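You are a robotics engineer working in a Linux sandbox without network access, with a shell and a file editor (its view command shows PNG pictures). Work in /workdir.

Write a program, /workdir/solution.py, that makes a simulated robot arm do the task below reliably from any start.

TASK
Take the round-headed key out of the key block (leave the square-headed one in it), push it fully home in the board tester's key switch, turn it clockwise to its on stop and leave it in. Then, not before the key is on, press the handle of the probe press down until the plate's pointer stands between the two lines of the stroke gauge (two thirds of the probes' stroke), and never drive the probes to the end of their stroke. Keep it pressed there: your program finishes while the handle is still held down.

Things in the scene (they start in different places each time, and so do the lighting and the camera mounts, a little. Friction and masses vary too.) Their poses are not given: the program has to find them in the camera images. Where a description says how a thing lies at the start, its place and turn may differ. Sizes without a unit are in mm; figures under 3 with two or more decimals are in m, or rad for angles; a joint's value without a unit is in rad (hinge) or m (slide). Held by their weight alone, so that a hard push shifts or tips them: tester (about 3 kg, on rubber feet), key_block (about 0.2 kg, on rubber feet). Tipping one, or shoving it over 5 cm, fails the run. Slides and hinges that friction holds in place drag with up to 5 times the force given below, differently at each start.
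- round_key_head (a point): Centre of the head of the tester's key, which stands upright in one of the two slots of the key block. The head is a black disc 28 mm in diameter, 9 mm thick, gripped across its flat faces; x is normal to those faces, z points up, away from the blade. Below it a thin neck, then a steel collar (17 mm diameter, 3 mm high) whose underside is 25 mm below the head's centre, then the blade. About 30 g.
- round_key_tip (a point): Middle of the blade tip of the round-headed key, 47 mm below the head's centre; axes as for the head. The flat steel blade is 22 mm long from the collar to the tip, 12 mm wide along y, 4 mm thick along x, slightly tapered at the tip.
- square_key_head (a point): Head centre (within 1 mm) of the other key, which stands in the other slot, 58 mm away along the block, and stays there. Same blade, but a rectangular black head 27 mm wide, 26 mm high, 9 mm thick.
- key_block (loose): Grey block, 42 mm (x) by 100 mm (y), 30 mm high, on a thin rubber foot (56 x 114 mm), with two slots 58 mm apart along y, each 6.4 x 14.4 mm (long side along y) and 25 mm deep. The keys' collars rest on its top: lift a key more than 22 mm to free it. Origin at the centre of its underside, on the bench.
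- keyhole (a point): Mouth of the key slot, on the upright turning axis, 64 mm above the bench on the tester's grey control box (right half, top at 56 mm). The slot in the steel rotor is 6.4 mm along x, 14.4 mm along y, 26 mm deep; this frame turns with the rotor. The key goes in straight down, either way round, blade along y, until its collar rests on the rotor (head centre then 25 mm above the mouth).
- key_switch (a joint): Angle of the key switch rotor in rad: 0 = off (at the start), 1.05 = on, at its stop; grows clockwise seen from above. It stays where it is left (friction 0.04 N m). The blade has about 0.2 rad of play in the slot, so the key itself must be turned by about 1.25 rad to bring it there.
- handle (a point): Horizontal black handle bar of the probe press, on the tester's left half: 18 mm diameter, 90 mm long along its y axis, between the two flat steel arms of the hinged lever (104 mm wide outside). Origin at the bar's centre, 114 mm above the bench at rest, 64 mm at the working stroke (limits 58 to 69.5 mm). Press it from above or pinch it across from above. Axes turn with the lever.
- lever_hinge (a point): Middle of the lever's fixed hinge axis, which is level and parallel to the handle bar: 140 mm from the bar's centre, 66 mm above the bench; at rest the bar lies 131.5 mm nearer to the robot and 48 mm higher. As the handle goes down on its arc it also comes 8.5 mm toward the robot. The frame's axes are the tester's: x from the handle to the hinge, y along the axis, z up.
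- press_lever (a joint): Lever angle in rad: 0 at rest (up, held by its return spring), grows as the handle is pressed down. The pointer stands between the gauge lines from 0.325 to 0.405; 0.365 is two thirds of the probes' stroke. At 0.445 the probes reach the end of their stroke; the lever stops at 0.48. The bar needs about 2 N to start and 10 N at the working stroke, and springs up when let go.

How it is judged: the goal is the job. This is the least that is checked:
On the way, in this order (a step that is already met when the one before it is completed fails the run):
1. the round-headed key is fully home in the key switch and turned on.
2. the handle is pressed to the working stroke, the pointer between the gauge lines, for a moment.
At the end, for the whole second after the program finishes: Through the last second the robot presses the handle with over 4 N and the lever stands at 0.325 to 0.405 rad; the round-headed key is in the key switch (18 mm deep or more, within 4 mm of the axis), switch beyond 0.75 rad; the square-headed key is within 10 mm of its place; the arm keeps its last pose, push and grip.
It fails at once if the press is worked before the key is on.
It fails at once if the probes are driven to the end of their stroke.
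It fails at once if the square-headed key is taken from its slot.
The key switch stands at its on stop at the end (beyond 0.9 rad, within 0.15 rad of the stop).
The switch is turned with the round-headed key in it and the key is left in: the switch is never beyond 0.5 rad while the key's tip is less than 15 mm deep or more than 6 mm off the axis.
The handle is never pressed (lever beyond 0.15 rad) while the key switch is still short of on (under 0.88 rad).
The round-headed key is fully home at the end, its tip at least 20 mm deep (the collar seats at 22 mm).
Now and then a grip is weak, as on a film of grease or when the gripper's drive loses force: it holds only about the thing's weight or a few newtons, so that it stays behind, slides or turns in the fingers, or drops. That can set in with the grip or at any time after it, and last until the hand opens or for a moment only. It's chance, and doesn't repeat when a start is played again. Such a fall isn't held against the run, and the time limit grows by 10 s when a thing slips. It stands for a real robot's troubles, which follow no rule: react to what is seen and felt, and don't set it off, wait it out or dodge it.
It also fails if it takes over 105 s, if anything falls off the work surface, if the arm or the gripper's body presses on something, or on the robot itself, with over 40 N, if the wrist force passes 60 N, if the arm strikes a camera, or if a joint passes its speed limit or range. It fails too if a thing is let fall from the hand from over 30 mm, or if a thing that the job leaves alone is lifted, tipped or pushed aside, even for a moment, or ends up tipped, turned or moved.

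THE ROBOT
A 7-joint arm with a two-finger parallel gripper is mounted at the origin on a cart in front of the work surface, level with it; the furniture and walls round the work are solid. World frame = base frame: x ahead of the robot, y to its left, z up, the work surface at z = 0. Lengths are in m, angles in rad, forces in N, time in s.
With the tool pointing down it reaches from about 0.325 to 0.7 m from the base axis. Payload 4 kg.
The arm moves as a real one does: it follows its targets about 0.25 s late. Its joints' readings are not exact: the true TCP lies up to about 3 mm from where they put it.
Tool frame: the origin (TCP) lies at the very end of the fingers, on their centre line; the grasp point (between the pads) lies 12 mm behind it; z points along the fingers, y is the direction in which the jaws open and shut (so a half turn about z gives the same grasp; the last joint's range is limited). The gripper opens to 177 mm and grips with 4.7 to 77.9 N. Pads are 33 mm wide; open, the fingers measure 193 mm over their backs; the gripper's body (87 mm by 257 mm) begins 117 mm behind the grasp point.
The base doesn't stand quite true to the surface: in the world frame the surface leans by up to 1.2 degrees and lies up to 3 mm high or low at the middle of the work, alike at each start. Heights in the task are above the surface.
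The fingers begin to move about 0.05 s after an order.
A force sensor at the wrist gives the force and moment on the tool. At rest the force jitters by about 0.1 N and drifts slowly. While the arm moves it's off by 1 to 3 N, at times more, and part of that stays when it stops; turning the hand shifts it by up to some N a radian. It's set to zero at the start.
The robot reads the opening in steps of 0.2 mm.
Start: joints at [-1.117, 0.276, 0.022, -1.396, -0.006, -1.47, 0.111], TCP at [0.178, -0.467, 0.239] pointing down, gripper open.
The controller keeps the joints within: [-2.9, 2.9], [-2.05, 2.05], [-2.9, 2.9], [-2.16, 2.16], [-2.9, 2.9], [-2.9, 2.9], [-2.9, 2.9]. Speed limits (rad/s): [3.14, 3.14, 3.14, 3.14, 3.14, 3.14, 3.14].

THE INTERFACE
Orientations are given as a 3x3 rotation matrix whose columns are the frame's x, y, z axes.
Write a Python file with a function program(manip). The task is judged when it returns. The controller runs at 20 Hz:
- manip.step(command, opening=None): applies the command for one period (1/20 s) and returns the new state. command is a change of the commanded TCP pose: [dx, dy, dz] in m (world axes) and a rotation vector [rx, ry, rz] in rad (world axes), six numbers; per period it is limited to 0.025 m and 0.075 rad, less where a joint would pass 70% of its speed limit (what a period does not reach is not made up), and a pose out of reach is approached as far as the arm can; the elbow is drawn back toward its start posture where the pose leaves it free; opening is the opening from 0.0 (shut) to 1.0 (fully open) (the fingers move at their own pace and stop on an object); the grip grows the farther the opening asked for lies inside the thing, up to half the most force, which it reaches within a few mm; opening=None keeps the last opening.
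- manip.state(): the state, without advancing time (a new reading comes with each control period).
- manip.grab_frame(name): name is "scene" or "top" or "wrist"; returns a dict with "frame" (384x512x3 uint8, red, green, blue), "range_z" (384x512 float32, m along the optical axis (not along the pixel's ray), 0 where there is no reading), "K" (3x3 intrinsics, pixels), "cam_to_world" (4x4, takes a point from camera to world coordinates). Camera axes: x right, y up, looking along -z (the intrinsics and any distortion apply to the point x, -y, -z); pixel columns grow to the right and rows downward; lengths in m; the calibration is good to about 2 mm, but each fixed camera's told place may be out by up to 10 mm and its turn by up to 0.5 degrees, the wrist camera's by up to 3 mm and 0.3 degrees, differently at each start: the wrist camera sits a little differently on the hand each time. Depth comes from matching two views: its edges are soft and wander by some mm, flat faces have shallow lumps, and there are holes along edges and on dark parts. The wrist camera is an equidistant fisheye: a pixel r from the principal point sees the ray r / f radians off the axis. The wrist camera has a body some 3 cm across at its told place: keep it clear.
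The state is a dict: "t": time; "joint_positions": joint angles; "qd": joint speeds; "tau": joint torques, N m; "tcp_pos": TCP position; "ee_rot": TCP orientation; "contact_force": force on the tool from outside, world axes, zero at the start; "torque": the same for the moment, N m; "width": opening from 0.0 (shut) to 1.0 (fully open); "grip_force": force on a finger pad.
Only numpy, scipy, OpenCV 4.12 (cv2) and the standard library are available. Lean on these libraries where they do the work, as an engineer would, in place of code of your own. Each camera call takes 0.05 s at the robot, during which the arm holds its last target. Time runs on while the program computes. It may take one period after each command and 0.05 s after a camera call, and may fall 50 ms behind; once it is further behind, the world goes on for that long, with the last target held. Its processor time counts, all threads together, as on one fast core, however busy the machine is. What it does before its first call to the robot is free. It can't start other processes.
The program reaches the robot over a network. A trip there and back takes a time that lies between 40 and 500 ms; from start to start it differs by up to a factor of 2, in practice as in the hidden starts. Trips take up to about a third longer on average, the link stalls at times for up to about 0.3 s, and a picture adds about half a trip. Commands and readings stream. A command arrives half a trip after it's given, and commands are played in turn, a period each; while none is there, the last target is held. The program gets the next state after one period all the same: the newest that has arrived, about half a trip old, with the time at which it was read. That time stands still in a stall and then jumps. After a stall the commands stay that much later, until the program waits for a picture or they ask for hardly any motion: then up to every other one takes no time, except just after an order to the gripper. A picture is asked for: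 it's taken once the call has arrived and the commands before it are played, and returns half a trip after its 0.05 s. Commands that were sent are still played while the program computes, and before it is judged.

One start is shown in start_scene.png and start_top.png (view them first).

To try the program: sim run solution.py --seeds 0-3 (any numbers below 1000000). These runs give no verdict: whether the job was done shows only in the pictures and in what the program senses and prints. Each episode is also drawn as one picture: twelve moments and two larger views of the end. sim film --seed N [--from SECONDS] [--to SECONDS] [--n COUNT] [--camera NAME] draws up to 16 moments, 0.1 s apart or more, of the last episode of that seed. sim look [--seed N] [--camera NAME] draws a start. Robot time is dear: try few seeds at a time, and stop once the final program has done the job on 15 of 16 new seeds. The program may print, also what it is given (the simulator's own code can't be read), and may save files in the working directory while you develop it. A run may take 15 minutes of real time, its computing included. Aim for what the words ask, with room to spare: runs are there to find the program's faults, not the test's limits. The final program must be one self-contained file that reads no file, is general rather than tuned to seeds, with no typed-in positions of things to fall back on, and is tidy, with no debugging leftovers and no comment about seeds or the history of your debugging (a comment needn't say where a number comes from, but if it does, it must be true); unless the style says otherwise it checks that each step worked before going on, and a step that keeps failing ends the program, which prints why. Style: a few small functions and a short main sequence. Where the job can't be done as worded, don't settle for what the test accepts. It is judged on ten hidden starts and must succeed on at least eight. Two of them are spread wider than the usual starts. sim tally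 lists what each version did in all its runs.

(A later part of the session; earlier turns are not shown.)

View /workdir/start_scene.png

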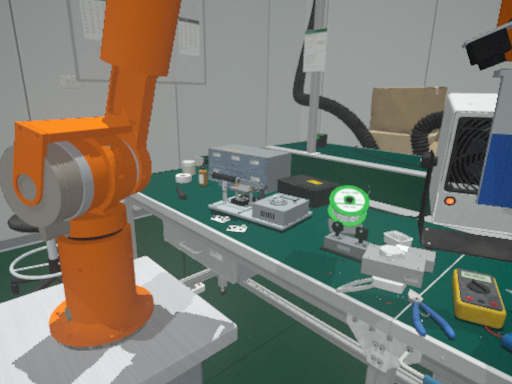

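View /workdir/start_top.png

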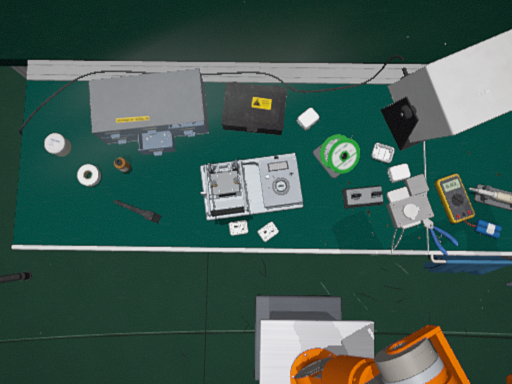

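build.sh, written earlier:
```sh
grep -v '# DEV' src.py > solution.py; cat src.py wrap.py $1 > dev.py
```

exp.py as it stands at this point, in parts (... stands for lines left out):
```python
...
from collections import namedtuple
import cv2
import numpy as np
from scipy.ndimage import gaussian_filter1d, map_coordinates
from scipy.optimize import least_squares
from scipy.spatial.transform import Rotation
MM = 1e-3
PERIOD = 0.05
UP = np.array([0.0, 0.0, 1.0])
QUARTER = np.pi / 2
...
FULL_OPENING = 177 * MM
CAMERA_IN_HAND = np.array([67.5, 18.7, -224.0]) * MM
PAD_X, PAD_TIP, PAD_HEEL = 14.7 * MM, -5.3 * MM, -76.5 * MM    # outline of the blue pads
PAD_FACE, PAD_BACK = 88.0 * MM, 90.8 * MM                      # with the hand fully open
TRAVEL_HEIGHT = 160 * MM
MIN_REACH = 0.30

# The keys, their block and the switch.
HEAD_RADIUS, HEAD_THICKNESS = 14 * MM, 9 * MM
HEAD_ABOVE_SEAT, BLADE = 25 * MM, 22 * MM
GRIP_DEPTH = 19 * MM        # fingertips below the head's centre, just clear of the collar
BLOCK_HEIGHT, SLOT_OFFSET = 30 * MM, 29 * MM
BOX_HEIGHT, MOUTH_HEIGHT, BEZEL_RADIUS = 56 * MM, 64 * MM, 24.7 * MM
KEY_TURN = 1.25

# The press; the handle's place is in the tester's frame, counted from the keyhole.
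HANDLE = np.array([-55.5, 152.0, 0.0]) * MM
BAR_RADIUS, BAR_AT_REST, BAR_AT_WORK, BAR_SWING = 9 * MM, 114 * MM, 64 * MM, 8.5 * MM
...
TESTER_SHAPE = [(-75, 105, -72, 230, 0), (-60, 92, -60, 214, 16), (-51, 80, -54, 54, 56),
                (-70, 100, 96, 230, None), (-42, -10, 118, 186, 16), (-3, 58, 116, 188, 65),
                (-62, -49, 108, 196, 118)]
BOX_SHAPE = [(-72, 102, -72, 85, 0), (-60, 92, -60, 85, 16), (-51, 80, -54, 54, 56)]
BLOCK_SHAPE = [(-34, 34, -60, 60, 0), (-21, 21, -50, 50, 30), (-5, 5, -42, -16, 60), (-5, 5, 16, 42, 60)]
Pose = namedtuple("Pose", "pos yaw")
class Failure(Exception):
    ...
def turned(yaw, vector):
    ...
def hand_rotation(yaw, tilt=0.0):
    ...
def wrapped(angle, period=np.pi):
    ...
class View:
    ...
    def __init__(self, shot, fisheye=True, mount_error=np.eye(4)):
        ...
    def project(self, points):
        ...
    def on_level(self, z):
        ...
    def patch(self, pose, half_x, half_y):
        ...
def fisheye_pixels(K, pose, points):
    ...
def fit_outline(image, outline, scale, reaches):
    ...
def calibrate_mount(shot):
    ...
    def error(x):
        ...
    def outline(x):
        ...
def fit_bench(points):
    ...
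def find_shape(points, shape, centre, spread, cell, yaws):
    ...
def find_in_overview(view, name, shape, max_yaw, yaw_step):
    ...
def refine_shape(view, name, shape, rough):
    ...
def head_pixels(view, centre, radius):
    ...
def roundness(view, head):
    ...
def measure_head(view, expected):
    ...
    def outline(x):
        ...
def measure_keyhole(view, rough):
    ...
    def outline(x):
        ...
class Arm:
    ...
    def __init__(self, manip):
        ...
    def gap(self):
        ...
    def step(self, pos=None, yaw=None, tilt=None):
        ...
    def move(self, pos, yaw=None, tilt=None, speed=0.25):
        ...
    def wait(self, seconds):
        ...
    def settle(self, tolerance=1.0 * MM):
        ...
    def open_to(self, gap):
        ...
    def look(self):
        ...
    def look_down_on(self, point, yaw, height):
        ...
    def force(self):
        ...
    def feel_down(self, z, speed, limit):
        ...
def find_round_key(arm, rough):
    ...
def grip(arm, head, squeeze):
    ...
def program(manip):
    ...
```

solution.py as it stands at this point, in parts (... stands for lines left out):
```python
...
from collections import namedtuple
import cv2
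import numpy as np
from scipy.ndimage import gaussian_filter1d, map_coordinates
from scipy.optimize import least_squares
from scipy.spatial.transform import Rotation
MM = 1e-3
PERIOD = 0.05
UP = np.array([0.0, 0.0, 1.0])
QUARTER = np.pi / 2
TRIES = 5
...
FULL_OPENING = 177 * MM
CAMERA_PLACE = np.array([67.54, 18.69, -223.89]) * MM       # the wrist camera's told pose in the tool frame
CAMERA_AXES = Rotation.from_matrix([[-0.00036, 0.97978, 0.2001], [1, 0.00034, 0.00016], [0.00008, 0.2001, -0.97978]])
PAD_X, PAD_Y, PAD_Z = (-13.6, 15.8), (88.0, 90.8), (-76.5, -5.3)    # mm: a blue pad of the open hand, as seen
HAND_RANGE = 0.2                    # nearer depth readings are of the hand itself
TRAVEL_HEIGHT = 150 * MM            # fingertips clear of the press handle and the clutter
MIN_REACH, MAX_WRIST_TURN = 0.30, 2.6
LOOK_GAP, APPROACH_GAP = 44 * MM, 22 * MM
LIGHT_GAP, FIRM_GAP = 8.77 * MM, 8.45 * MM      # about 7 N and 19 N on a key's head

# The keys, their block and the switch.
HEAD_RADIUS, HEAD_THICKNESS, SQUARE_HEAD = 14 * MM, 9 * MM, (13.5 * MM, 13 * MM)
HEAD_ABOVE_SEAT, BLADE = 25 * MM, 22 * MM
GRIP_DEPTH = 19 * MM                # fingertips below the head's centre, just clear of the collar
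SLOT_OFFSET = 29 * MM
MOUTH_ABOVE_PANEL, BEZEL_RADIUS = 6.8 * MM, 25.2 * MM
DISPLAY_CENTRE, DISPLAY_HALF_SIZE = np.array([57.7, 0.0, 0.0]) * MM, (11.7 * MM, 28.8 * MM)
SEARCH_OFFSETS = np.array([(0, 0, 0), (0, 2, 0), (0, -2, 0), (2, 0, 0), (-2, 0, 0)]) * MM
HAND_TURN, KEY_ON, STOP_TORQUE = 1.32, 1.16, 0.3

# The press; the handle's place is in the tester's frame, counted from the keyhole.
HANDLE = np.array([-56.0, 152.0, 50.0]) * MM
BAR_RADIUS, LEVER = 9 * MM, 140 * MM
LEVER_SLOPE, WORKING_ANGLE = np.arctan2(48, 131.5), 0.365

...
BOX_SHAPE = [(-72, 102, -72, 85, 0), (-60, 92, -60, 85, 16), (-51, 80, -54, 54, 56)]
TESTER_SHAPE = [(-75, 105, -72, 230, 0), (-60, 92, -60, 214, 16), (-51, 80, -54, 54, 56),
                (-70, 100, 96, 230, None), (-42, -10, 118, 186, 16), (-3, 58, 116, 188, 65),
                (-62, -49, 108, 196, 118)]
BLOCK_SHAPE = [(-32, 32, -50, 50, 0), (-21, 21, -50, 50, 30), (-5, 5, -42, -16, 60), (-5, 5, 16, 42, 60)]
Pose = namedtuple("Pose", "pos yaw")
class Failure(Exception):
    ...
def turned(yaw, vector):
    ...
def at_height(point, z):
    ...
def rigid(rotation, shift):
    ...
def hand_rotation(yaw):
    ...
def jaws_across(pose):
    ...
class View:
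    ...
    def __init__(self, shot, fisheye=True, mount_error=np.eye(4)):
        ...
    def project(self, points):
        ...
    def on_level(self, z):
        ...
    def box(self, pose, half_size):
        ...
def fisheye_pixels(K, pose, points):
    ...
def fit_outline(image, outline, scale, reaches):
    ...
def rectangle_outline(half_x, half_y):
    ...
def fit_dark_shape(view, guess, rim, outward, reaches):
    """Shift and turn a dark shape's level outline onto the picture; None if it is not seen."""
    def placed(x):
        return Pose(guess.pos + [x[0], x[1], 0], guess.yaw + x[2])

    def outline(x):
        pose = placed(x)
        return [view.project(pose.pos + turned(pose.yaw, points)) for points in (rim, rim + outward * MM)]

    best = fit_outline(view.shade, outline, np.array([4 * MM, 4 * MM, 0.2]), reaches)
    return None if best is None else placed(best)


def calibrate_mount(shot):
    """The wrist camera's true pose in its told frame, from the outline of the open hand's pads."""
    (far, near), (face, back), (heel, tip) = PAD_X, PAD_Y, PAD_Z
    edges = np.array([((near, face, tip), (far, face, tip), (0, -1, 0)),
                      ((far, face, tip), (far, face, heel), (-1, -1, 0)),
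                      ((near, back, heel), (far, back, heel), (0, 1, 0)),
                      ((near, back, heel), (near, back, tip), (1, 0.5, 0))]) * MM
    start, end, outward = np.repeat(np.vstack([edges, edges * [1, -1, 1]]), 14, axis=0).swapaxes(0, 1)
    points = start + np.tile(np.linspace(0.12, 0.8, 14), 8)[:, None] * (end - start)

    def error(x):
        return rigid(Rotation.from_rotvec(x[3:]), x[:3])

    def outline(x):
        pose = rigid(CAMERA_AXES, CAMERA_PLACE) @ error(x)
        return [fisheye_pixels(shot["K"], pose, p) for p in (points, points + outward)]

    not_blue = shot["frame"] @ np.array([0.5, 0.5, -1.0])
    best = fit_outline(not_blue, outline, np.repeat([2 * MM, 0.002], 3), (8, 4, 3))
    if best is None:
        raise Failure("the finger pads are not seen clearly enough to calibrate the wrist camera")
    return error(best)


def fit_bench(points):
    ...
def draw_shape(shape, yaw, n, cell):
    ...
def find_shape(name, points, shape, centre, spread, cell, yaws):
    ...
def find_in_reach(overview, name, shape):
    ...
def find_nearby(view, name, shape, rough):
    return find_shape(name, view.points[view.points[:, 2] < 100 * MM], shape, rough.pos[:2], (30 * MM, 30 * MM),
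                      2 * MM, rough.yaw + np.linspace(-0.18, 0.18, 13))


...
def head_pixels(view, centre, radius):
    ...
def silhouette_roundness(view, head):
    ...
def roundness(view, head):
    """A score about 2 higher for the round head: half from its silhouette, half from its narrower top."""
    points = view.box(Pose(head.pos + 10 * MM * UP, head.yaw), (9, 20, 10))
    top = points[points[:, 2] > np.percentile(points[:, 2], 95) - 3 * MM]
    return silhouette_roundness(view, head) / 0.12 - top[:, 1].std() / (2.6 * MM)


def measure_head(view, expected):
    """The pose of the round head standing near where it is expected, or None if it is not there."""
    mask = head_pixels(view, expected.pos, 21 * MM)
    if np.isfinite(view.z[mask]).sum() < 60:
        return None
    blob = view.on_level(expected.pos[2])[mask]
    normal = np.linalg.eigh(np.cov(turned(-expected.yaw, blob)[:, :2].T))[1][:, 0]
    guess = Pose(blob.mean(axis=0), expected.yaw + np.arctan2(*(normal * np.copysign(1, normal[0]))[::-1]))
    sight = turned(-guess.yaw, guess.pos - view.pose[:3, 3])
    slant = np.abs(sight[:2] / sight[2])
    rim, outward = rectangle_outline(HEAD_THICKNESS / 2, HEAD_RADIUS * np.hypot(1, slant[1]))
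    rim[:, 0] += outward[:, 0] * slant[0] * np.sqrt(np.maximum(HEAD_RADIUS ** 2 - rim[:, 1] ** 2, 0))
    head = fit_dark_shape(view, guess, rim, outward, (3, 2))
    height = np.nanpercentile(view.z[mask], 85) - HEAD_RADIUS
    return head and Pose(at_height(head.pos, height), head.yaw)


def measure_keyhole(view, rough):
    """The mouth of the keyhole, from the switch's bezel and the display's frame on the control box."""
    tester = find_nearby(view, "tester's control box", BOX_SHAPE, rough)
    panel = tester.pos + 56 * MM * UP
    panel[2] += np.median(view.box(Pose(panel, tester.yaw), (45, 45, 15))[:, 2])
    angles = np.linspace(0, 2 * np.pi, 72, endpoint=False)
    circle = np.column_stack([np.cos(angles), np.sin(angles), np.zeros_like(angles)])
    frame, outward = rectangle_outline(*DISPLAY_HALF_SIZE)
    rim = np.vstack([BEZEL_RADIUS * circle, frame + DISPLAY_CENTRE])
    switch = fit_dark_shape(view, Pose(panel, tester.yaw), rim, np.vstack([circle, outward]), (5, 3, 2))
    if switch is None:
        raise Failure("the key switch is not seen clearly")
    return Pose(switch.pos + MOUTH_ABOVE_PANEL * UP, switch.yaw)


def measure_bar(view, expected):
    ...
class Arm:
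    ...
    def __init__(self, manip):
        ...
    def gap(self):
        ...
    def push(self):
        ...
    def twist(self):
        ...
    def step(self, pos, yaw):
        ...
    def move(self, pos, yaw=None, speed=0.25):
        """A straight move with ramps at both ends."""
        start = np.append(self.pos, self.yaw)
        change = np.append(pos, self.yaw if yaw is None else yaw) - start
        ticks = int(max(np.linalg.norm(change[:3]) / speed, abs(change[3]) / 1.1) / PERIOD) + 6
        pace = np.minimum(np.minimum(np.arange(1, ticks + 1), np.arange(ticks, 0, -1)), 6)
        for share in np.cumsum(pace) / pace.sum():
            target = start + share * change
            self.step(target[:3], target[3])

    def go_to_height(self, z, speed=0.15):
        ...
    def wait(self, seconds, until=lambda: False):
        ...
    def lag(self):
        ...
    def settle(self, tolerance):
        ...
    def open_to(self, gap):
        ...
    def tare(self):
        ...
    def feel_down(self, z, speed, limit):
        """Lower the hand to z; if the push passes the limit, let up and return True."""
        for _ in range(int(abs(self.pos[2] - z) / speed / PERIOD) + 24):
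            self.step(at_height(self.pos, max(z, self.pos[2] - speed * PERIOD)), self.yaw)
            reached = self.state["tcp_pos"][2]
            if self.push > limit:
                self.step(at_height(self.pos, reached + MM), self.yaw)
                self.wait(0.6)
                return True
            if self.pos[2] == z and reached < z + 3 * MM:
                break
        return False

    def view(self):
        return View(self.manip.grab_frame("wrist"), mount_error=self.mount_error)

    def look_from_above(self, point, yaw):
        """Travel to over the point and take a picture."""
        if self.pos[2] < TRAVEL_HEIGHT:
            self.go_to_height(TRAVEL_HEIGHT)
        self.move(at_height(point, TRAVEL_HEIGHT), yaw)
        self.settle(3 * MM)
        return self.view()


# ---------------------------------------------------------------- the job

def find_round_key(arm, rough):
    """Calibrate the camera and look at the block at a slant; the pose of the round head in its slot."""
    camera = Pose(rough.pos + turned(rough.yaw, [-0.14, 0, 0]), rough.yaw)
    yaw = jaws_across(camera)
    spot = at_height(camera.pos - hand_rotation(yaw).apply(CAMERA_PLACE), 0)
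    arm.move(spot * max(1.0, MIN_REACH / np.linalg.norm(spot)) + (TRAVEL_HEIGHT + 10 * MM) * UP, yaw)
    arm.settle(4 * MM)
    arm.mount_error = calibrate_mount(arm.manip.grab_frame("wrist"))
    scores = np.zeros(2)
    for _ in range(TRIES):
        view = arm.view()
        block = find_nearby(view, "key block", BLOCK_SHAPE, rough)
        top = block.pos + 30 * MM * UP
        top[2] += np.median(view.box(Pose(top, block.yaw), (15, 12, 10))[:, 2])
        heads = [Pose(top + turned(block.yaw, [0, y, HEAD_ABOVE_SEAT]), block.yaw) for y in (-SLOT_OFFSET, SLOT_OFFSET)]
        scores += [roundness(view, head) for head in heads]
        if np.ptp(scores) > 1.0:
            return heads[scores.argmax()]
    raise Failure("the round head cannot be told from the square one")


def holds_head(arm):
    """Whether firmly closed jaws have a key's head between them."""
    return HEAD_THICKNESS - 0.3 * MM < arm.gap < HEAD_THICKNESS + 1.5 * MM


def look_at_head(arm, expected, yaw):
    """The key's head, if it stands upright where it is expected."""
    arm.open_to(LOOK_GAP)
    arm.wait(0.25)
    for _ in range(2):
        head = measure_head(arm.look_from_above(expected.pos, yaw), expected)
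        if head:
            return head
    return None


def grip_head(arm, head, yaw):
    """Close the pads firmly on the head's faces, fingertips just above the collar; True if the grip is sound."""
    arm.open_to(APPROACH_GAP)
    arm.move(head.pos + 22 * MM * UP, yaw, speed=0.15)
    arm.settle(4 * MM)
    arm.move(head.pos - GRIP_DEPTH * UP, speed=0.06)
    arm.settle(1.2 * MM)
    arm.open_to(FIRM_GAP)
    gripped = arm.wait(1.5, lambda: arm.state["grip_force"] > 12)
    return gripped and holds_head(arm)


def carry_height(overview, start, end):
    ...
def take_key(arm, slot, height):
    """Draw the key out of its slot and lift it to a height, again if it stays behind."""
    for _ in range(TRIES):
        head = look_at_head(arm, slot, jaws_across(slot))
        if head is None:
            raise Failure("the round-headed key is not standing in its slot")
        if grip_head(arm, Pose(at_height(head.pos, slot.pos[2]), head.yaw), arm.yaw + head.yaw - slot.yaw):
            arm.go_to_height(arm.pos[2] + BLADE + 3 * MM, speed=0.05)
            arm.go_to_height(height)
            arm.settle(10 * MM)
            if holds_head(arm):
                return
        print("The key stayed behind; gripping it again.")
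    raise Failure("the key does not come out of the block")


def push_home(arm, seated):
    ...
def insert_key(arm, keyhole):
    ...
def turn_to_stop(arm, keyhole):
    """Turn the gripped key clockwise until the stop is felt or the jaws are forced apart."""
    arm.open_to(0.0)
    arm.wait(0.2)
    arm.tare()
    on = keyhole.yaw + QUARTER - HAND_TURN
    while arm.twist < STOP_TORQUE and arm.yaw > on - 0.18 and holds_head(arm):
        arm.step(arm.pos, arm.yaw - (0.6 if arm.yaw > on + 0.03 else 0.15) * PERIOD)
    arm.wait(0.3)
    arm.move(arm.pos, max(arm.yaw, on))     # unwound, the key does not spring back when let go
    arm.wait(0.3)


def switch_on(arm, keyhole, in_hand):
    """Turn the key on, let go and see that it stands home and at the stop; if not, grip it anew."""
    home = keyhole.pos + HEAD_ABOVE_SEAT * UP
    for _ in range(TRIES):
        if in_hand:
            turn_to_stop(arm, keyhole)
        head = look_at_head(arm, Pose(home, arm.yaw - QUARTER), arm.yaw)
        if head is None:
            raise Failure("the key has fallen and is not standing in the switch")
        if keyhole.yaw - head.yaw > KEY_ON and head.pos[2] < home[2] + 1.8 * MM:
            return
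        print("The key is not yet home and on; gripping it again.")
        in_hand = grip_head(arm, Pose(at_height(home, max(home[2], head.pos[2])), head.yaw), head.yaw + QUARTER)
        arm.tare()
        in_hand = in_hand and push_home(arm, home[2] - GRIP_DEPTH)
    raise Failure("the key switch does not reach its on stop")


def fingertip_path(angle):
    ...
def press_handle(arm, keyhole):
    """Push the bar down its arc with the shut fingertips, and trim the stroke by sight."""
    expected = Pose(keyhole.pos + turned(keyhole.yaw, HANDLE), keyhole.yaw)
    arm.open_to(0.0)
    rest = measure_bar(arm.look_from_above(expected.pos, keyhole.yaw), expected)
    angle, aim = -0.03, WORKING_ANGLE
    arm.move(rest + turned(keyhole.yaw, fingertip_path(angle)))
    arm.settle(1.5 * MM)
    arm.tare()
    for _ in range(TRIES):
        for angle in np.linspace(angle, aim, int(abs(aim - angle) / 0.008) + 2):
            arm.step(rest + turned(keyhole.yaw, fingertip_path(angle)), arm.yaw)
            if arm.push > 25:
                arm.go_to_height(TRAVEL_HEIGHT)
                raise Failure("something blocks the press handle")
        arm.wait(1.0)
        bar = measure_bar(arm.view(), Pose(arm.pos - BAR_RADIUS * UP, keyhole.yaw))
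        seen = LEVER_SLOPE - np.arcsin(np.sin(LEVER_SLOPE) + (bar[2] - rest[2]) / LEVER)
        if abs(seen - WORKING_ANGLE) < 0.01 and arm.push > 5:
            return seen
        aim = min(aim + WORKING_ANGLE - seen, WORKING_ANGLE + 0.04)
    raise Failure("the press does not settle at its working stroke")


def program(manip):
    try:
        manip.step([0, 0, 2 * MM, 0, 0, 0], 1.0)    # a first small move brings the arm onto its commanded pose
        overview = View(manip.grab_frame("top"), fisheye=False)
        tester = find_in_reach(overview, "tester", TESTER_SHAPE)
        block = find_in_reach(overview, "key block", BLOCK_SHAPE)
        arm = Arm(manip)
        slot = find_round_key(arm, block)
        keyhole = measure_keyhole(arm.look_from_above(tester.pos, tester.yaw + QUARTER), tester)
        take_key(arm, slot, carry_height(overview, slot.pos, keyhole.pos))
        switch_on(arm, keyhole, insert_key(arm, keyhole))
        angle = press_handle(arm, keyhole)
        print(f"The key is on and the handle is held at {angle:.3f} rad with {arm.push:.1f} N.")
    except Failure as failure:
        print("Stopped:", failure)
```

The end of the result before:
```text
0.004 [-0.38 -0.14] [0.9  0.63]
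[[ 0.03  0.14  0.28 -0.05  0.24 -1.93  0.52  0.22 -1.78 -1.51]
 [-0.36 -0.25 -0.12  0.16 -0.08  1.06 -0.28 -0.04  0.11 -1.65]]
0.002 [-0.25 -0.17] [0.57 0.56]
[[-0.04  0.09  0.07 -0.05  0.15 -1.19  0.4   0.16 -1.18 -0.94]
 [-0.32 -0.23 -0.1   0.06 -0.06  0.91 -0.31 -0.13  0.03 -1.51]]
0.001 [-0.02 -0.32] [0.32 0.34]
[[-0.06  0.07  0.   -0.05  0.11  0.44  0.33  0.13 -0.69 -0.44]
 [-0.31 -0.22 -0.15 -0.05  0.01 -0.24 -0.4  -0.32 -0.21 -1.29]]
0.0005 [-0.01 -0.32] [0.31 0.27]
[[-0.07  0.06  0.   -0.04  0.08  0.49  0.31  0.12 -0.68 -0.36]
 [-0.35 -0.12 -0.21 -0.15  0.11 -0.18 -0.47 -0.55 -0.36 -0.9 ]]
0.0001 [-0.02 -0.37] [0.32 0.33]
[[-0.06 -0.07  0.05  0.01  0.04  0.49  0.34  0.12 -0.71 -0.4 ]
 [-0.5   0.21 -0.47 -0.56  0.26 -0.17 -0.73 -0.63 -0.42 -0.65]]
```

```bash
cd /workdir; python3 - <<'E'
s=open('src.py').read()
def rep(a,b):
    global s
    assert a in s,a
    s=s.replace(a,b)
rep("np.repeat([2 * MM, 0.002], 3)","np.repeat([2 * MM, 0.0007], 3)")
rep("LOOK_GAP, APPROACH_GAP = 44 * MM, 22 * MM","LOOK_HEIGHT = 35 * MM               # fingertips above a thing that is measured closely\nLOOK_GAP, APPROACH_GAP = 38 * MM, 22 * MM")
rep('''    rim, outward = rectangle_outline(HEAD_THICKNESS / 2, HEAD_RADIUS * np.hypot(1, slant[1]))
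''','''    rim, outward = rectangle_outline(HEAD_THICKNESS / 2 - EDGE_BLUR, HEAD_RADIUS * np.hypot(1, slant[1]) - EDGE_BLUR)
''')
rep("SLOT_OFFSET = 29 * MM\n","EDGE_BLUR = 0.5 * MM                # by which a black head looks smaller on each side\nSLOT_OFFSET = 29 * MM\n")
rep('''    def look_from_above(self, point, yaw):
        """Travel to over the point and take a picture."""
        if self.pos[2] < TRAVEL_HEIGHT:
            self.go_to_height(TRAVEL_HEIGHT)
        self.move(at_height(point, TRAVEL_HEIGHT), yaw)
        self.settle(3 * MM)
''','''    def look_from_above(self, point, yaw):
        """Bring the fingertips over the point, by way of the travel height if it is far, and take a picture."""
        if np.linalg.norm((point - self.pos)[:2]) > 8 * MM:
            self.go_to_height(TRAVEL_HEIGHT)
            self.move(at_height(point, TRAVEL_HEIGHT), yaw)
        self.move(point + LOOK_HEIGHT * UP, yaw, speed=0.15)
        self.settle(3 * MM)
''')
rep("for share in np.cumsum(pace) / pace.sum():","for share in np.cumsum(pace) / pace.sum() if change.any() else []:") if 0 else None
rep('''        ticks = int(max(''','''        if np.abs(change).max() < 1e-6:
            return
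        ticks = int(max(''')
rep("arm.look_from_above(tester.pos, tester.yaw + QUARTER)","arm.look_from_above(tester.pos + MOUTH_HEIGHT * UP, tester.yaw + QUARTER)")
rep("MOUTH_ABOVE_PANEL, BEZEL_RADIUS = 6.8 * MM, 25.2 * MM","PANEL_HEIGHT, MOUTH_HEIGHT, BEZEL_RADIUS = 57.2 * MM, 64 * MM, 25.2 * MM")
rep("switch.pos + MOUTH_ABOVE_PANEL * UP","switch.pos + (MOUTH_HEIGHT - PANEL_HEIGHT) * UP")
rep("tester.pos + 56 * MM * UP","tester.pos + PANEL_HEIGHT * UP")
rep("view.points[view.points[:, 2] < 100 * MM]","view.points[view.points[:, 2] < 85 * MM]")
rep('''    arm.move(head.pos + 22 * MM * UP, yaw, speed=0.15)
    arm.settle(4 * MM)
    arm.move(head.pos - GRIP_DEPTH * UP, speed=0.06)''','''    arm.move(at_height(head.pos, arm.pos[2]), yaw)
    arm.wait(0.2)
    arm.move(head.pos - GRIP_DEPTH * UP, speed=0.06)''')
rep("mask = head_pixels(view, expected.pos, 21 * MM)","mask = head_pixels(view, expected.pos, 19 * MM)")
rep("    angle, aim = -0.03, WORKING_ANGLE\n","    angle, aim = -0.03, WORKING_ANGLE + 0.008       # the arm gives a little under the load\n")
rep('''        keyhole = measure_keyhole(arm.look_from_above(tester.pos + MOUTH_HEIGHT * UP, tester.yaw + QUARTER), tester)
''','''        keyhole = find_keyhole(arm, tester)
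''')
rep('''def holds_head(arm):''','''def find_keyhole(arm, rough):
    return measure_keyhole(arm.look_from_above(rough.pos + MOUTH_HEIGHT * UP, rough.yaw + QUARTER), rough)


def holds_head(arm):''')
open('src.py','w').write(s)
E
sh build.sh; sim run dev.py --seeds 11-18 > out.txt; grep -vE " tester \[| bar |drawn" out.txt | cut -c1-170
```

```text
seed 11: ran (44.66 s, 0.47 s of it while the program computed)
  peaks (forces smoothed over 0.04 s; joint_speed as a share of its limit): {'wrist_N': 16.75, 'joint_speed': 0.26}
  printed:
    0.0 key block [ 0.416  -0.076  -0.2208] 0.008714225
    4.6 support [-0.0001  0.0023  0.0018 -0.     -0.     -0.0003] 0.9553571428571429
    4.6 key block [ 0.426  -0.072  -0.2508] 0.012093885
    4.6 round 0.065352604 0.006935574676542515 120
    4.6 round 0.22171919 0.004539885625736318 75
    9.3 tester's control box [ 0.424   0.244  -0.1908] 0.011270714
    9.3 support [ 0.0013 -0.0003  0.0002] 0.8181818181818182
    13.7 support [0.0005 0.0005 0.0079] 1.0
    13.7 head Pose(pos=array([ 0.4327, -0.0445,  0.0593]), yaw=np.float64(-0.291429596071119)) -0.0009205885413944015 315
    17.2 grip 0.008836031567080044 18.806052901782095
    28.1 home True 0.0016122997017012086
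    32.1 turned 0.18000000000000096 0.24881816628312148 0.008836031567080044 38.95018178969622
    34.7 support [0.0004 0.0001 0.0027] 0.9736842105263158
    34.7 head Pose(pos=array([0.4247, 0.2446, 0.0906]), yaw=np.float64(-1.3545824456398614)) -0.0002895008937760096 346
    34.7 key 1.1639665534140462 [-0.0007  0.0009 -0.0003]
    42.6 lever 0.36246230270116614 0.373 9.499783852981366 [ 0.0007 -0.001   0.0011]
    42.6 The key is on and the handle is held at 0.362 rad with 9.5 N.
    tag d685
seed 12: ran (46.58 s, 0.47 s of it while the program computed)
  peaks (forces smoothed over 0.04 s; joint_speed as a share of its limit): {'wrist_N': 14.89, 'joint_speed': 0.25}
  printed:
    0.0 key block [ 0.468  -0.12   -0.4008] 0.0076998263
    4.5 support [ 0.0007 -0.     -0.0021 -0.0002 -0.0035 -0.    ] 0.9732142857142857
    4.5 key block [ 0.462  -0.126  -0.4308] 0.012924172
    4.5 round 0.037912108 0.006587269586884133 114
    4.5 round 0.1618891 0.004155995243901759 69
    9.4 tester's control box [ 0.418   0.29   -0.1308] 0.01138073
    9.4 support [-0.0005  0.0002  0.0089] 0.9818181818181818
    14.3 support [ 0.0001 -0.0001  0.0001] 1.0
    14.3 head Pose(pos=array([ 0.4747, -0.0997,  0.0603]), yaw=np.float64(-0.4448971248789286)) -0.0009130003214428695 305
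    18.1 grip 0.008836031567080044 19.011967414990067
    29.6 home True 0.0012757901831268043
    33.5 turned 0.18000000000000105 0.21176593039429928 0.008836031567080044 38.95012834109366
    36.3 support [ 0.     -0.0001  0.0028] 0.9736842105263158
    36.3 head Pose(pos=array([0.4171, 0.291 , 0.0912]), yaw=np.float64(-1.3241180510858186)) -0.00031131518842732187 320
    36.3 key 1.2021792095095103 [-0.0004  0.0007 -0.0003]
    44.5 lever 0.35816412693860805 0.373 9.554179879577857 [ 0.0007 -0.0009  0.0011]
    44.5 The key is on and the handle is held at 0.358 rad with 9.6 N.
    tag bf88
seed 13: ran (43.34 s, 0.48 s of it while the program computed)
  peaks (forces smoothed over 0.04 s; joint_speed as a share of its limit): {'wrist_N': 16.42, 'joint_speed': 0.27}
  printed:
    0.0 key block [0.528  0.048  0.2292] 0.006575394
    5.0 support [-0.0006  0.0007 -0.0007  0.      0.0004  0.0004] 1.0
    5.0 key block [0.514  0.046  0.2892] 0.012790256
    5.0 round 0.017621014 0.00728507728000253 143
    5.0 round 0.15791386 0.00470972334187593 88
    9.2 tester's control box [0.48   0.242  0.1692] 0.0108509185
    9.2 support [-0.0012  0.0001  0.0215] 1.0
    13.0 support [ 0.0004 -0.0007 -0.0142] 0.9473684210526315
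    13.0 head Pose(pos=array([0.5062, 0.073 , 0.0601]), yaw=np.float64(0.2656594717885206)) -0.001249026163202993 329
    16.5 grip 0.008836031567080044 18.4024502732791
    26.9 home True 0.0018815654620760458
    30.9 turned 0.18000000000000127 0.21867100456907324 0.008836031567080044 38.950211852788925
    33.5 support [ 0.     -0.0001  0.0376] 1.0
    33.5 head Pose(pos=array([0.4782, 0.2418, 0.0918]), yaw=np.float64(-1.0272222514861782)) -6.987635611370446e-05 348
    33.5 key 1.2179135689343052 [-0.0006 -0.0003 -0.0001]
    41.3 lever 0.3566848737802194 0.373 9.523223531524758 [ 0.0003 -0.001   0.001 ]
    41.3 The key is on and the handle is held at 0.357 rad with 9.5 N.
    tag 1df7
seed 14: ran (44.96 s, 0.48 s of it while the program computed)
  peaks (forces smoothed over 0.04 s; joint_speed as a share of its limit): {'wrist_N': 17.77, 'joint_speed': 0.28}
  printed:
    0.0 key block [ 0.468  -0.084   0.2292] 0.0069000185
    5.0 support [ 0.0003  0.0016  0.0001  0.0001 -0.0001 -0.0006] 1.0
    5.0 key block [ 0.462  -0.092   0.2592] 0.013135642
    5.0 round -0.01965242 0.006555580757262275 94
    5.0 round 0.10013644 0.00526734560273221 83
    9.8 tester's control box [0.452  0.226  0.1392] 0.0109537225
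    9.8 support [0.0002 0.0003 0.0104] 0.9636363636363636
    14.0 support [ 0.0003 -0.0011 -0.0269] 1.0
    14.0 head Pose(pos=array([ 0.4562, -0.0656,  0.0607]), yaw=np.float64(0.23316721924426273)) -0.0009266594035358885 321
    17.5 grip 0.008836031567080044 16.538210234139115
    28.3 home True 0.001671074323180921
    32.3 turned 0.18000000000000127 0.24769893953026395 0.008836031567080044 38.950335094705224
    34.9 support [-0.0004 -0.0005 -0.0189] 1.0
    34.9 head Pose(pos=array([0.4519, 0.2266, 0.0919]), yaw=np.float64(-1.0941252772408903)) -0.0001142750667964959 342
    34.9 key 1.2437648182438823 [-0.0003  0.0004 -0.0001]
    42.9 lever 0.3569963460307436 0.373 9.45107462730158 [ 0.0004 -0.001   0.0008]
    42.9 The key is on and the handle is held at 0.357 rad with 9.5 N.
    tag 5a59
seed 15: ran (44.11 s, 0.42 s of it while the program computed)
  peaks (forces smoothed over 0.04 s; joint_speed as a share of its limit): {'wrist_N': 15.12, 'joint_speed': 0.32}
  printed:
    0.0 key block [0.444  0.     0.3192] 0.004871767
    5.0 support [ 0.0037  0.0006 -0.0018  0.0002 -0.0001 -0.0003] 0.9821428571428571
    5.0 key block [ 0.44   -0.002   0.3192] 0.013127826
    5.0 round -0.01625123 0.00734477963038001 136
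    5.0 round 0.15728053 0.00454516283003972 78
    9.6 tester's control box [ 0.442   0.28   -0.1908] 0.011063334
    9.6 support [0.0005 0.0009 0.0143] 0.9818181818181818
    13.8 support [-0.0002 -0.0006  0.0213] 1.0
    13.8 head Pose(pos=array([0.4305, 0.0229, 0.058 ]), yaw=np.float64(0.32231356973480807)) -9.448495842883514e-05 314
    17.0 grip 0.008836031567080044 13.749930546618998
    27.8 home True 0.0005955541240502821
    31.8 turned 0.180000000000001 0.20369765348232677 0.008836031567080044 38.950147703289986
    34.4 support [ 0.0001  0.0001 -0.0263] 1.0
    34.4 head Pose(pos=array([0.4421, 0.2821, 0.0905]), yaw=np.float64(-1.3698782739191593)) -0.0003890256313710677 388
    34.4 key 1.1933853951803806 [-0.0005  0.0012 -0.0004]
    42.2 lever 0.3621264379692911 0.373 9.283527512304957 [ 0.0006 -0.0008  0.0012]
    42.2 The key is on and the handle is held at 0.362 rad with 9.3 N.
    tag 53b0
seed 16: ran (63.88 s, 0.44 s of it while the program computed)
  peaks (forces smoothed over 0.04 s; joint_speed as a share of its limit): {'wrist_N': 16.09, 'joint_speed': 0.31}
  printed:
    0.0 key block [ 0.428  -0.092   0.4092] 0.0049458253
    5.1 support [ 0.0014  0.0022 -0.0009  0.0001  0.0003  0.0002] 1.0
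    5.1 key block [ 0.43   -0.084   0.4092] 0.01298849
    5.1 round 0.00054483884 0.006228832180480932 128
    5.1 round 0.1666106 0.004561660549025713 81
    9.7 tester's control box [ 0.538   0.128  -0.0708] 0.011079964
    9.7 support [0.0003 0.001  0.0121] 0.9272727272727272
    13.6 support [ 0.0002 -0.0001  0.0223] 1.0
    13.6 head Pose(pos=array([ 0.4185, -0.0583,  0.059 ]), yaw=np.float64(0.395488222429107)) -0.00046350118586880457 327
    17.0 grip 0.008836031567080044 13.85326167801395
    27.9 home True 0.0014080589217762007
    29.4 turned -0.6299999999999994 0.04069522608649351 0.010560135287485907 2.085775975137949
    31.6 support [-0.0005  0.0003 -0.1087] 1.0
    31.6 head Pose(pos=array([0.5376, 0.129 , 0.0909]), yaw=np.float64(-0.6705213070694005)) 5.820444953491544e-05 416
    31.6 key 0.6117952478507874 [-0.0007 -0.      0.0001]
    31.6 The key is not yet home and on; gripping it again.
    35.1 grip 0.008836031567080044 15.966768027283251
    37.6 home True 0.0008590908275551701
    38.9 turned -0.16820475214921227 0.018501698086680868 0.011206674182638104 0.5272109247744083
    41.2 support [-0.0002  0.0004 -0.154 ] 0.9473684210526315
    41.2 head Pose(pos=array([0.5378, 0.13  , 0.0909]), yaw=np.float64(-0.709223206128322)) -0.00032929241131275655 466
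    41.2 key 0.650497146909709 [-0.0005  0.001  -0.0003]
    41.2 The key is not yet home and on; gripping it again.
    45.7 grip 0.008836031567080044 16.98841621633619
    48.4 home True 0.0005164767085978489
    51.3 turned 0.18549714690970942 0.14543991169179693 0.008836031567080044 38.948546312749386
    53.9 support [-0.0001  0.0007  0.0373] 0.9473684210526315
    53.9 head Pose(pos=array([0.5377, 0.1301, 0.0909]), yaw=np.float64(-1.2569329215041871)) -8.046206130191136e-05 427
    53.9 key 1.198206862285574 [-0.0006  0.0011 -0.0001]
    61.8 lever 0.3632800106667243 0.373 9.56306261819522 [ 0.0006 -0.0011  0.0012]
    61.8 The key is on and the handle is held at 0.363 rad with 9.6 N.
    tag fafc
seed 17: ran (47.08 s, 0.4 s of it while the program computed)
  peaks (forces smoothed over 0.04 s; joint_speed as a share of its limit): {'wrist_N': 13.58, 'joint_speed': 0.29}
  printed:
    0.0 key block [ 0.444  -0.096   0.4092] 0.0053786584
    5.2 support [ 0.0015 -0.0009 -0.0021 -0.      0.001   0.0013] 0.9553571428571429
    5.2 key block [ 0.448  -0.102   0.4092] 0.0129550295
    5.2 round 0.03849154 0.006118809983203352 118
    5.2 round 0.16709432 0.00431691712321481 70
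    10.4 tester's control box [ 0.484   0.214  -0.0408] 0.011159007
    10.4 support [-0.0009 -0.0001 -0.0064] 0.9545454545454546
    15.0 support [ 0.0001 -0.0004 -0.013 ] 1.0
    15.0 head Pose(pos=array([ 0.4369, -0.076 ,  0.0602]), yaw=np.float64(0.38254919085541733)) -0.00069592690300916 307
    18.7 grip 0.008836031567080044 18.80934316199273
    29.9 home True 0.0018322620104257864
    33.9 turned 0.18000000000000121 0.26577894182476536 0.008836031567080044 38.94983237609267
    36.5 support [ 0.0006 -0.     -0.0001] 1.0
    36.5 head Pose(pos=array([0.4819, 0.2148, 0.0912]), yaw=np.float64(-1.2584115704339343)) 7.923751580998784e-05 366
    36.5 key 1.2112406016333825 [-0.0012  0.0009  0.0001]
    44.9 lever 0.35952413564693236 0.373 9.39199049166279 [ 0.0005 -0.001   0.0011]
    44.9 The key is on and the handle is held at 0.360 rad with 9.4 N.
    tag aa5c
seed 18: ran (45.38 s, 0.47 s of it while the program computed)
  peaks (forces smoothed over 0.04 s; joint_speed as a share of its limit): {'wrist_N': 13.67, 'joint_speed': 0.27}
  printed:
    0.0 key block [ 0.488  -0.04    0.1392] 0.0068508205
    5.0 support [ 0.0006  0.0025 -0.001   0.0002 -0.0001  0.0009] 0.9642857142857143
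    5.0 key block [ 0.478  -0.046   0.1392] 0.012561351
    5.0 round 0.08821506 0.006500404949434496 116
    5.0 round 0.18421318 0.004425153160641212 75
    9.7 tester's control box [ 0.47    0.288  -0.1608] 0.011289272
    9.7 support [ 0.0003  0.0005 -0.0082] 0.8
    14.0 support [0.0001 0.0001 0.0015] 0.9736842105263158
    14.0 head Pose(pos=array([ 0.474 , -0.0188,  0.0604]), yaw=np.float64(0.13095119294563565)) -0.001020530357799622 321
    17.2 grip 0.008836031567080044 18.715314245782793
    27.7 home True 0.001596034555170961
    31.7 turned 0.180000000000001 0.2136140877915611 0.008836031567080044 38.9506652019918
    34.3 support [-0.0002 -0.0003  0.0009] 1.0
    34.3 head Pose(pos=array([0.4697, 0.2886, 0.0916]), yaw=np.float64(-1.4147146988430617)) -3.0378703267552876e-05 320
    34.3 key 1.2457093230920977 [-0.0007  0.0001 -0.    ]
    41.9 lever 0.34952600377745774 0.373 9.359122794884188 [ 0.0006 -0.001   0.0017]
    43.5 lever 0.36384138934519034 0.38847399622254225 9.730502188972716 [ 0.0005 -0.001   0.0018]
    43.5 The key is on and the handle is held at 0.364 rad with 9.7 N.
    tag 2733
8 run
```

```bash
cd /workdir; python3 - <<'E'
s=open('src.py').read()
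def rep(a,b):
    global s
    assert a in s,a
    s=s.replace(a,b)
# measuring
rep('''    """The pose of the round head standing near where it is expected, or None if it is not there."""
''','''    """The pose of the round head that stands near where it is expected."""
''')
rep('''< 60:
        return None
''','''< 60:
        raise Failure("the round-headed key is not standing where it should be: it has fallen")
''')
rep('''    height = np.nanpercentile(view.z[mask], 85) - HEAD_RADIUS
''','''    if head is None:
        raise Failure("the round-headed key is not seen standing upright")
    height = np.nanpercentile(view.z[mask], 85) - HEAD_RADIUS
''')
rep('''    return head and Pose(at_height(head.pos, height), head.yaw)
''','''    ray = head.pos - view.pose[:3, 3]
    return Pose(head.pos + ray * (height - head.pos[2]) / ray[2], head.yaw)
''')
rep('''    def view(self):
        return View(self.manip.grab_frame("wrist"), mount_error=self.mount_error)

    def look_from_above(self, point, yaw):
        """Bring the fingertips over the point, by way of the travel height if it is far, and take a picture."""
''','''    def see(self, measure, expected):
        """Measure a thing in a wrist picture, in up to three if it is not made out."""
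        for pictures_left in (2, 1, 0):
            try:
                return measure(View(self.manip.grab_frame("wrist"), mount_error=self.mount_error), expected)
            except Failure:
                if not pictures_left:
                    raise

    def hover_over(self, point, yaw):
        """Bring the fingertips over the point for a close look, by way of the travel height if it is far."""
''')
rep('''        self.settle(3 * MM)
        return self.view()
''','''        self.settle(3 * MM)
''')
rep('''def measure_head(view, expected):''','''def pick_round_head(view, rough):
    """The pose of the round one of the two heads on the block, seen at a slant."""
    block = find_nearby(view, "key block", BLOCK_SHAPE, rough)
    top = block.pos + BLOCK_HEIGHT * UP
    top[2] += np.median(view.box(Pose(top, block.yaw), (15, 12, 10))[:, 2])
    heads = [Pose(top + turned(block.yaw, [0, y, HEAD_ABOVE_SEAT]), block.yaw) for y in (-SLOT_OFFSET, SLOT_OFFSET)]
    scores = [roundness(view, head) for head in heads]
    print("scores", np.ptp(scores))  # DEV
    if np.ptp(scores) < 0.6:
        raise Failure("the round head cannot be told from the square one")
    return heads[np.argmax(scores)]


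def measure_head(view, expected):''')
rep("SLOT_OFFSET = 29 * MM","BLOCK_HEIGHT, SLOT_OFFSET = 30 * MM, 29 * MM")
a=s.index("    spot = at_height(camera.pos");b=s.index("def holds_head")
s=s[:a]+'''    spot = at_height(camera.pos - hand_rotation(yaw).apply(CAMERA_PLACE), 0)
    spot = spot * max(1.0, MIN_REACH / np.linalg.norm(spot)) + (TRAVEL_HEIGHT + 10 * MM) * UP
    halfway = (arm.pos + spot) / 2
    halfway[:2] *= max(1.0, (MIN_REACH + 50 * MM) / np.linalg.norm(halfway[:2]))     # round the base
    arm.move(halfway, (arm.yaw + yaw) / 2)
    arm.move(spot, yaw)
    arm.settle(4 * MM)
    arm.mount_error = calibrate_mount(arm.manip.grab_frame("wrist"))
    return arm.see(pick_round_head, rough)


def find_keyhole(arm, rough):
    arm.hover_over(rough.pos + MOUTH_HEIGHT * UP, rough.yaw + QUARTER)
    return arm.see(measure_keyhole, rough)


'''+s[b:]
a=s.index('''    """The key's head, if it stands upright''');b=s.index("def grip_head")
s=s[:a]+'''    """Open the hand, and measure the key's head from above."""
    arm.open_to(LOOK_GAP)
    arm.wait(0.25)
    arm.hover_over(expected.pos, yaw)
    return arm.see(measure_head, expected)


'''+s[b:]
rep('''        if head is None:
            raise Failure("the round-headed key is not standing in its slot")
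        if grip_head(arm, Pose(at_height(head.pos, slot.pos[2]), head.yaw), arm.yaw + head.yaw - slot.yaw):
''','''        if grip_head(arm, head):
''')
rep("def grip_head(arm, head, yaw):","def grip_head(arm, head):")
rep("    arm.move(at_height(head.pos, arm.pos[2]), yaw)\n","    arm.move(at_height(head.pos, arm.pos[2]), arm.yaw + (head.yaw - arm.yaw) % np.pi - QUARTER)\n") 
rep('''        if head is None:
            raise Failure("the key has fallen and is not standing in the switch")
''','')
rep("grip_head(arm, Pose(at_height(home, max(home[2], head.pos[2])), head.yaw), head.yaw + QUARTER)","grip_head(arm, head)")
rep('''    rest = measure_bar(arm.look_from_above(expected.pos, keyhole.yaw), expected)
''','''    arm.hover_over(expected.pos, keyhole.yaw)
    rest = arm.see(measure_bar, expected)
''')
rep("measure_bar(arm.view(), Pose(","arm.see(measure_bar, Pose(")
rep("WORKING_ANGLE + 0.008 ","WORKING_ANGLE + 0.013 ")
rep("1.32, 1.16, 0.3","1.32, 1.16, 0.4")
rep('''        """Lower the hand to z; if the push passes the limit, let up and return True."""
        for _ in range(int(abs(self.pos[2] - z)''','''        """Lower the hand to z; if the push passes the limit, let up and return True."""
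        z = min(z, self.pos[2])
        for _ in range(int((self.pos[2] - z)''')
rep('''"""Turn the gripped key clockwise until the stop is felt or the jaws are forced apart."""''','''"""Turn the gripped key clockwise against its stop; break off if the jaws are forced apart."""''')
rep("(head.yaw - arm.yaw) % np.pi - QUARTER)","(head.yaw - arm.yaw) % np.pi - QUARTER)")
open('src.py','w').write(s)
E
python3 -c "
import numpy as np
for hy,ay in((0.1,1.6),(0.1,1.8),(0.9,-0.7),(-1.2,0.3)):print(ay+(hy-ay)%np.pi-np.pi/2, hy+np.pi/2, hy-np.pi/2)"
cat > fA.py <<'E'
# key stays behind on the first lift; on the second it slides about 14 mm; hand flipped
MAX_WRIST_TURN=1.0
_S=dict(n=0,k=0)
_gh=grip_head
def grip_head(arm,head):
    r=_gh(arm,head);_S['n']+=1;_S['k']={1:30,2:8}.get(_S['n'],0);return r
def _tamper(s,c,op):
    if _S['k']:
        _S['k']-=1;return c,(0.013/0.177 if _S['k'] else s.op)
    return c,op
E
cat > fB.py <<'E'
# keyhole estimate off by 3 mm across the blade
_fk=find_keyhole
def find_keyhole(arm,r):
    k=_fk(arm,r);return Pose(k.pos+turned(k.yaw,[0.003,0,0]),k.yaw)
E
cat > fC.py <<'E'
# key let go during the first descent over the keyhole
_S=dict(k=-1)
_fd=Arm.feel_down
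def _f(self,*a):
    if _S['k']<0:_S['k']=24
    return _fd(self,*a)
Arm.feel_down=_f
def _tamper(s,c,op):
    if _S['k']>0:
        _S['k']-=1
        if _S['k']<8:return c,(0.0095/0.177 if _S['k'] else s.op)
    return c,op
E
for p in A:19 B:20 C:21; do sh build.sh f${p%:*}.py; cp dev.py dev${p%:*}.py; sim run dev${p%:*}.py --seeds ${p#*:} | grep -vE " tester|key block| bar |support|round " | cut -c1-170; done
```

```text
1.6707963267948966 1.6707963267948966 -1.4707963267948965
1.6707963267948966 1.6707963267948966 -1.4707963267948965
-0.6707963267948964 2.4707963267948965 -0.6707963267948965
0.3707963267948966 0.3707963267948966 -2.7707963267948967
seed 19: ran (53.92 s, 0.51 s of it while the program computed)
  peaks (forces smoothed over 0.04 s; joint_speed as a share of its limit): {'wrist_N': 15.68, 'joint_speed': 0.29}
  printed:
    4.4 scores 1.817008981955484
    16.3 head Pose(pos=array([ 0.4971, -0.1377,  0.0601]), yaw=np.float64(-0.04124073638612677)) -0.0010866153918492813 352
    19.6 grip 0.008836031567080044 17.896427884697914
    21.4 The key stayed behind; gripping it again.
    22.7 head Pose(pos=array([ 0.4974, -0.1376,  0.0601]), yaw=np.float64(-0.05046494199731025)) -0.0008294878813596349 361
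    26.0 grip 0.008836031567080044 17.79179679346271
    37.8 home True 0.0065002160349739435
    41.8 turned 0.18000000000000105 0.2630635620985712 0.008836031567080044 38.95007159560919
    44.3 head Pose(pos=array([0.4119, 0.2582, 0.0907]), yaw=np.float64(-1.2820341517088236)) -8.938403852944143e-05 331
    44.3 key 1.2913661897030335 [-0.0003  0.0006 -0.0001]
    51.8 lever 0.3673698123929842 0.378 9.615719880081668 [ 0.001  -0.001   0.0011]
    51.8 The key is on and the handle is held at 0.367 rad with 9.6 N.
    tag 4d55
seed 19 drawn, picture: /workdir/pics/film_57_19.png
1 run
seed 20: ran (68.4 s, 0.47 s of it while the program computed)
  peaks (forces smoothed over 0.04 s; joint_speed as a share of its limit): {'wrist_N': 43.06, 'joint_speed': 0.26}
  printed:
    5.6 scores 2.3635584463837
    15.2 head Pose(pos=array([ 0.4966, -0.0859,  0.0584]), yaw=np.float64(0.21193964389058928)) 0.000728507125082857 331
    18.9 grip 0.008836031567080044 18.373975795693696
    28.2 home False 0.019345469227072587
    33.2 home False 0.018853463649559837
    38.1 home False 0.018969423896039367
    43.0 home False 0.018947659459826224
    51.1 home True -0.0018654722348828284
    55.1 turned 0.18000000000000127 0.2682576667122679 0.008836031567080044 44.992725709453225
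    57.8 head Pose(pos=array([0.4409, 0.2379, 0.0906]), yaw=np.float64(-1.2042888698640508)) -1.8522103232082587e-05 357
    57.8 key 1.218883781221916 [-0.0032  0.0012 -0.    ]
    66.2 lever 0.3678798938491551 0.378 9.424988097560478 [ 0.0005 -0.0008  0.001 ]
    66.2 The key is on and the handle is held at 0.368 rad with 9.4 N.
    tag 8743
seed 20 drawn, picture: /workdir/pics/film_58_20.png
1 run
seed 21: ran (49.55 s, 0.46 s of it while the program computed)
  peaks (forces smoothed over 0.04 s; joint_speed as a share of its limit): {'wrist_N': 16.12, 'joint_speed': 0.24}
  printed:
    4.6 scores 2.6256778763682336
    14.3 head Pose(pos=array([ 0.4038, -0.1249,  0.059 ]), yaw=np.float64(-0.7179171737493478)) -0.00048307352106646134 341
    18.2 grip 0.008836031567080044 18.438588143326342
    26.5 head Pose(pos=array([0.4325, 0.2838, 0.0898]), yaw=np.float64(-0.16043668667973604)) 4.1653252571424715e-05 323
    26.5 key -0.0008580481632441683 [-0.0007 -0.0003  0.    ]
    26.5 The key is not yet home and on; gripping it again.
    30.4 grip 0.008836031567080044 18.393351179547608
    32.2 home True 0.0007079922903023145
    36.1 turned 0.18664195183675666 0.19644990206939203 0.008836031567080044 38.94984740763903
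    38.8 head Pose(pos=array([0.4325, 0.2851, 0.0898]), yaw=np.float64(-1.3987376386938477)) -0.00022682870929763288 359
    38.8 key 1.2374429038508674 [-0.0008  0.001  -0.0002]
    47.2 lever 0.36989554759529353 0.378 9.693130996805328 [ 0.0007 -0.0008  0.0013]
    47.2 The key is on and the handle is held at 0.370 rad with 9.7 N.
    tag 7abe
seed 21 drawn, picture: /workdir/pics/film_59_21.png
1 run
```

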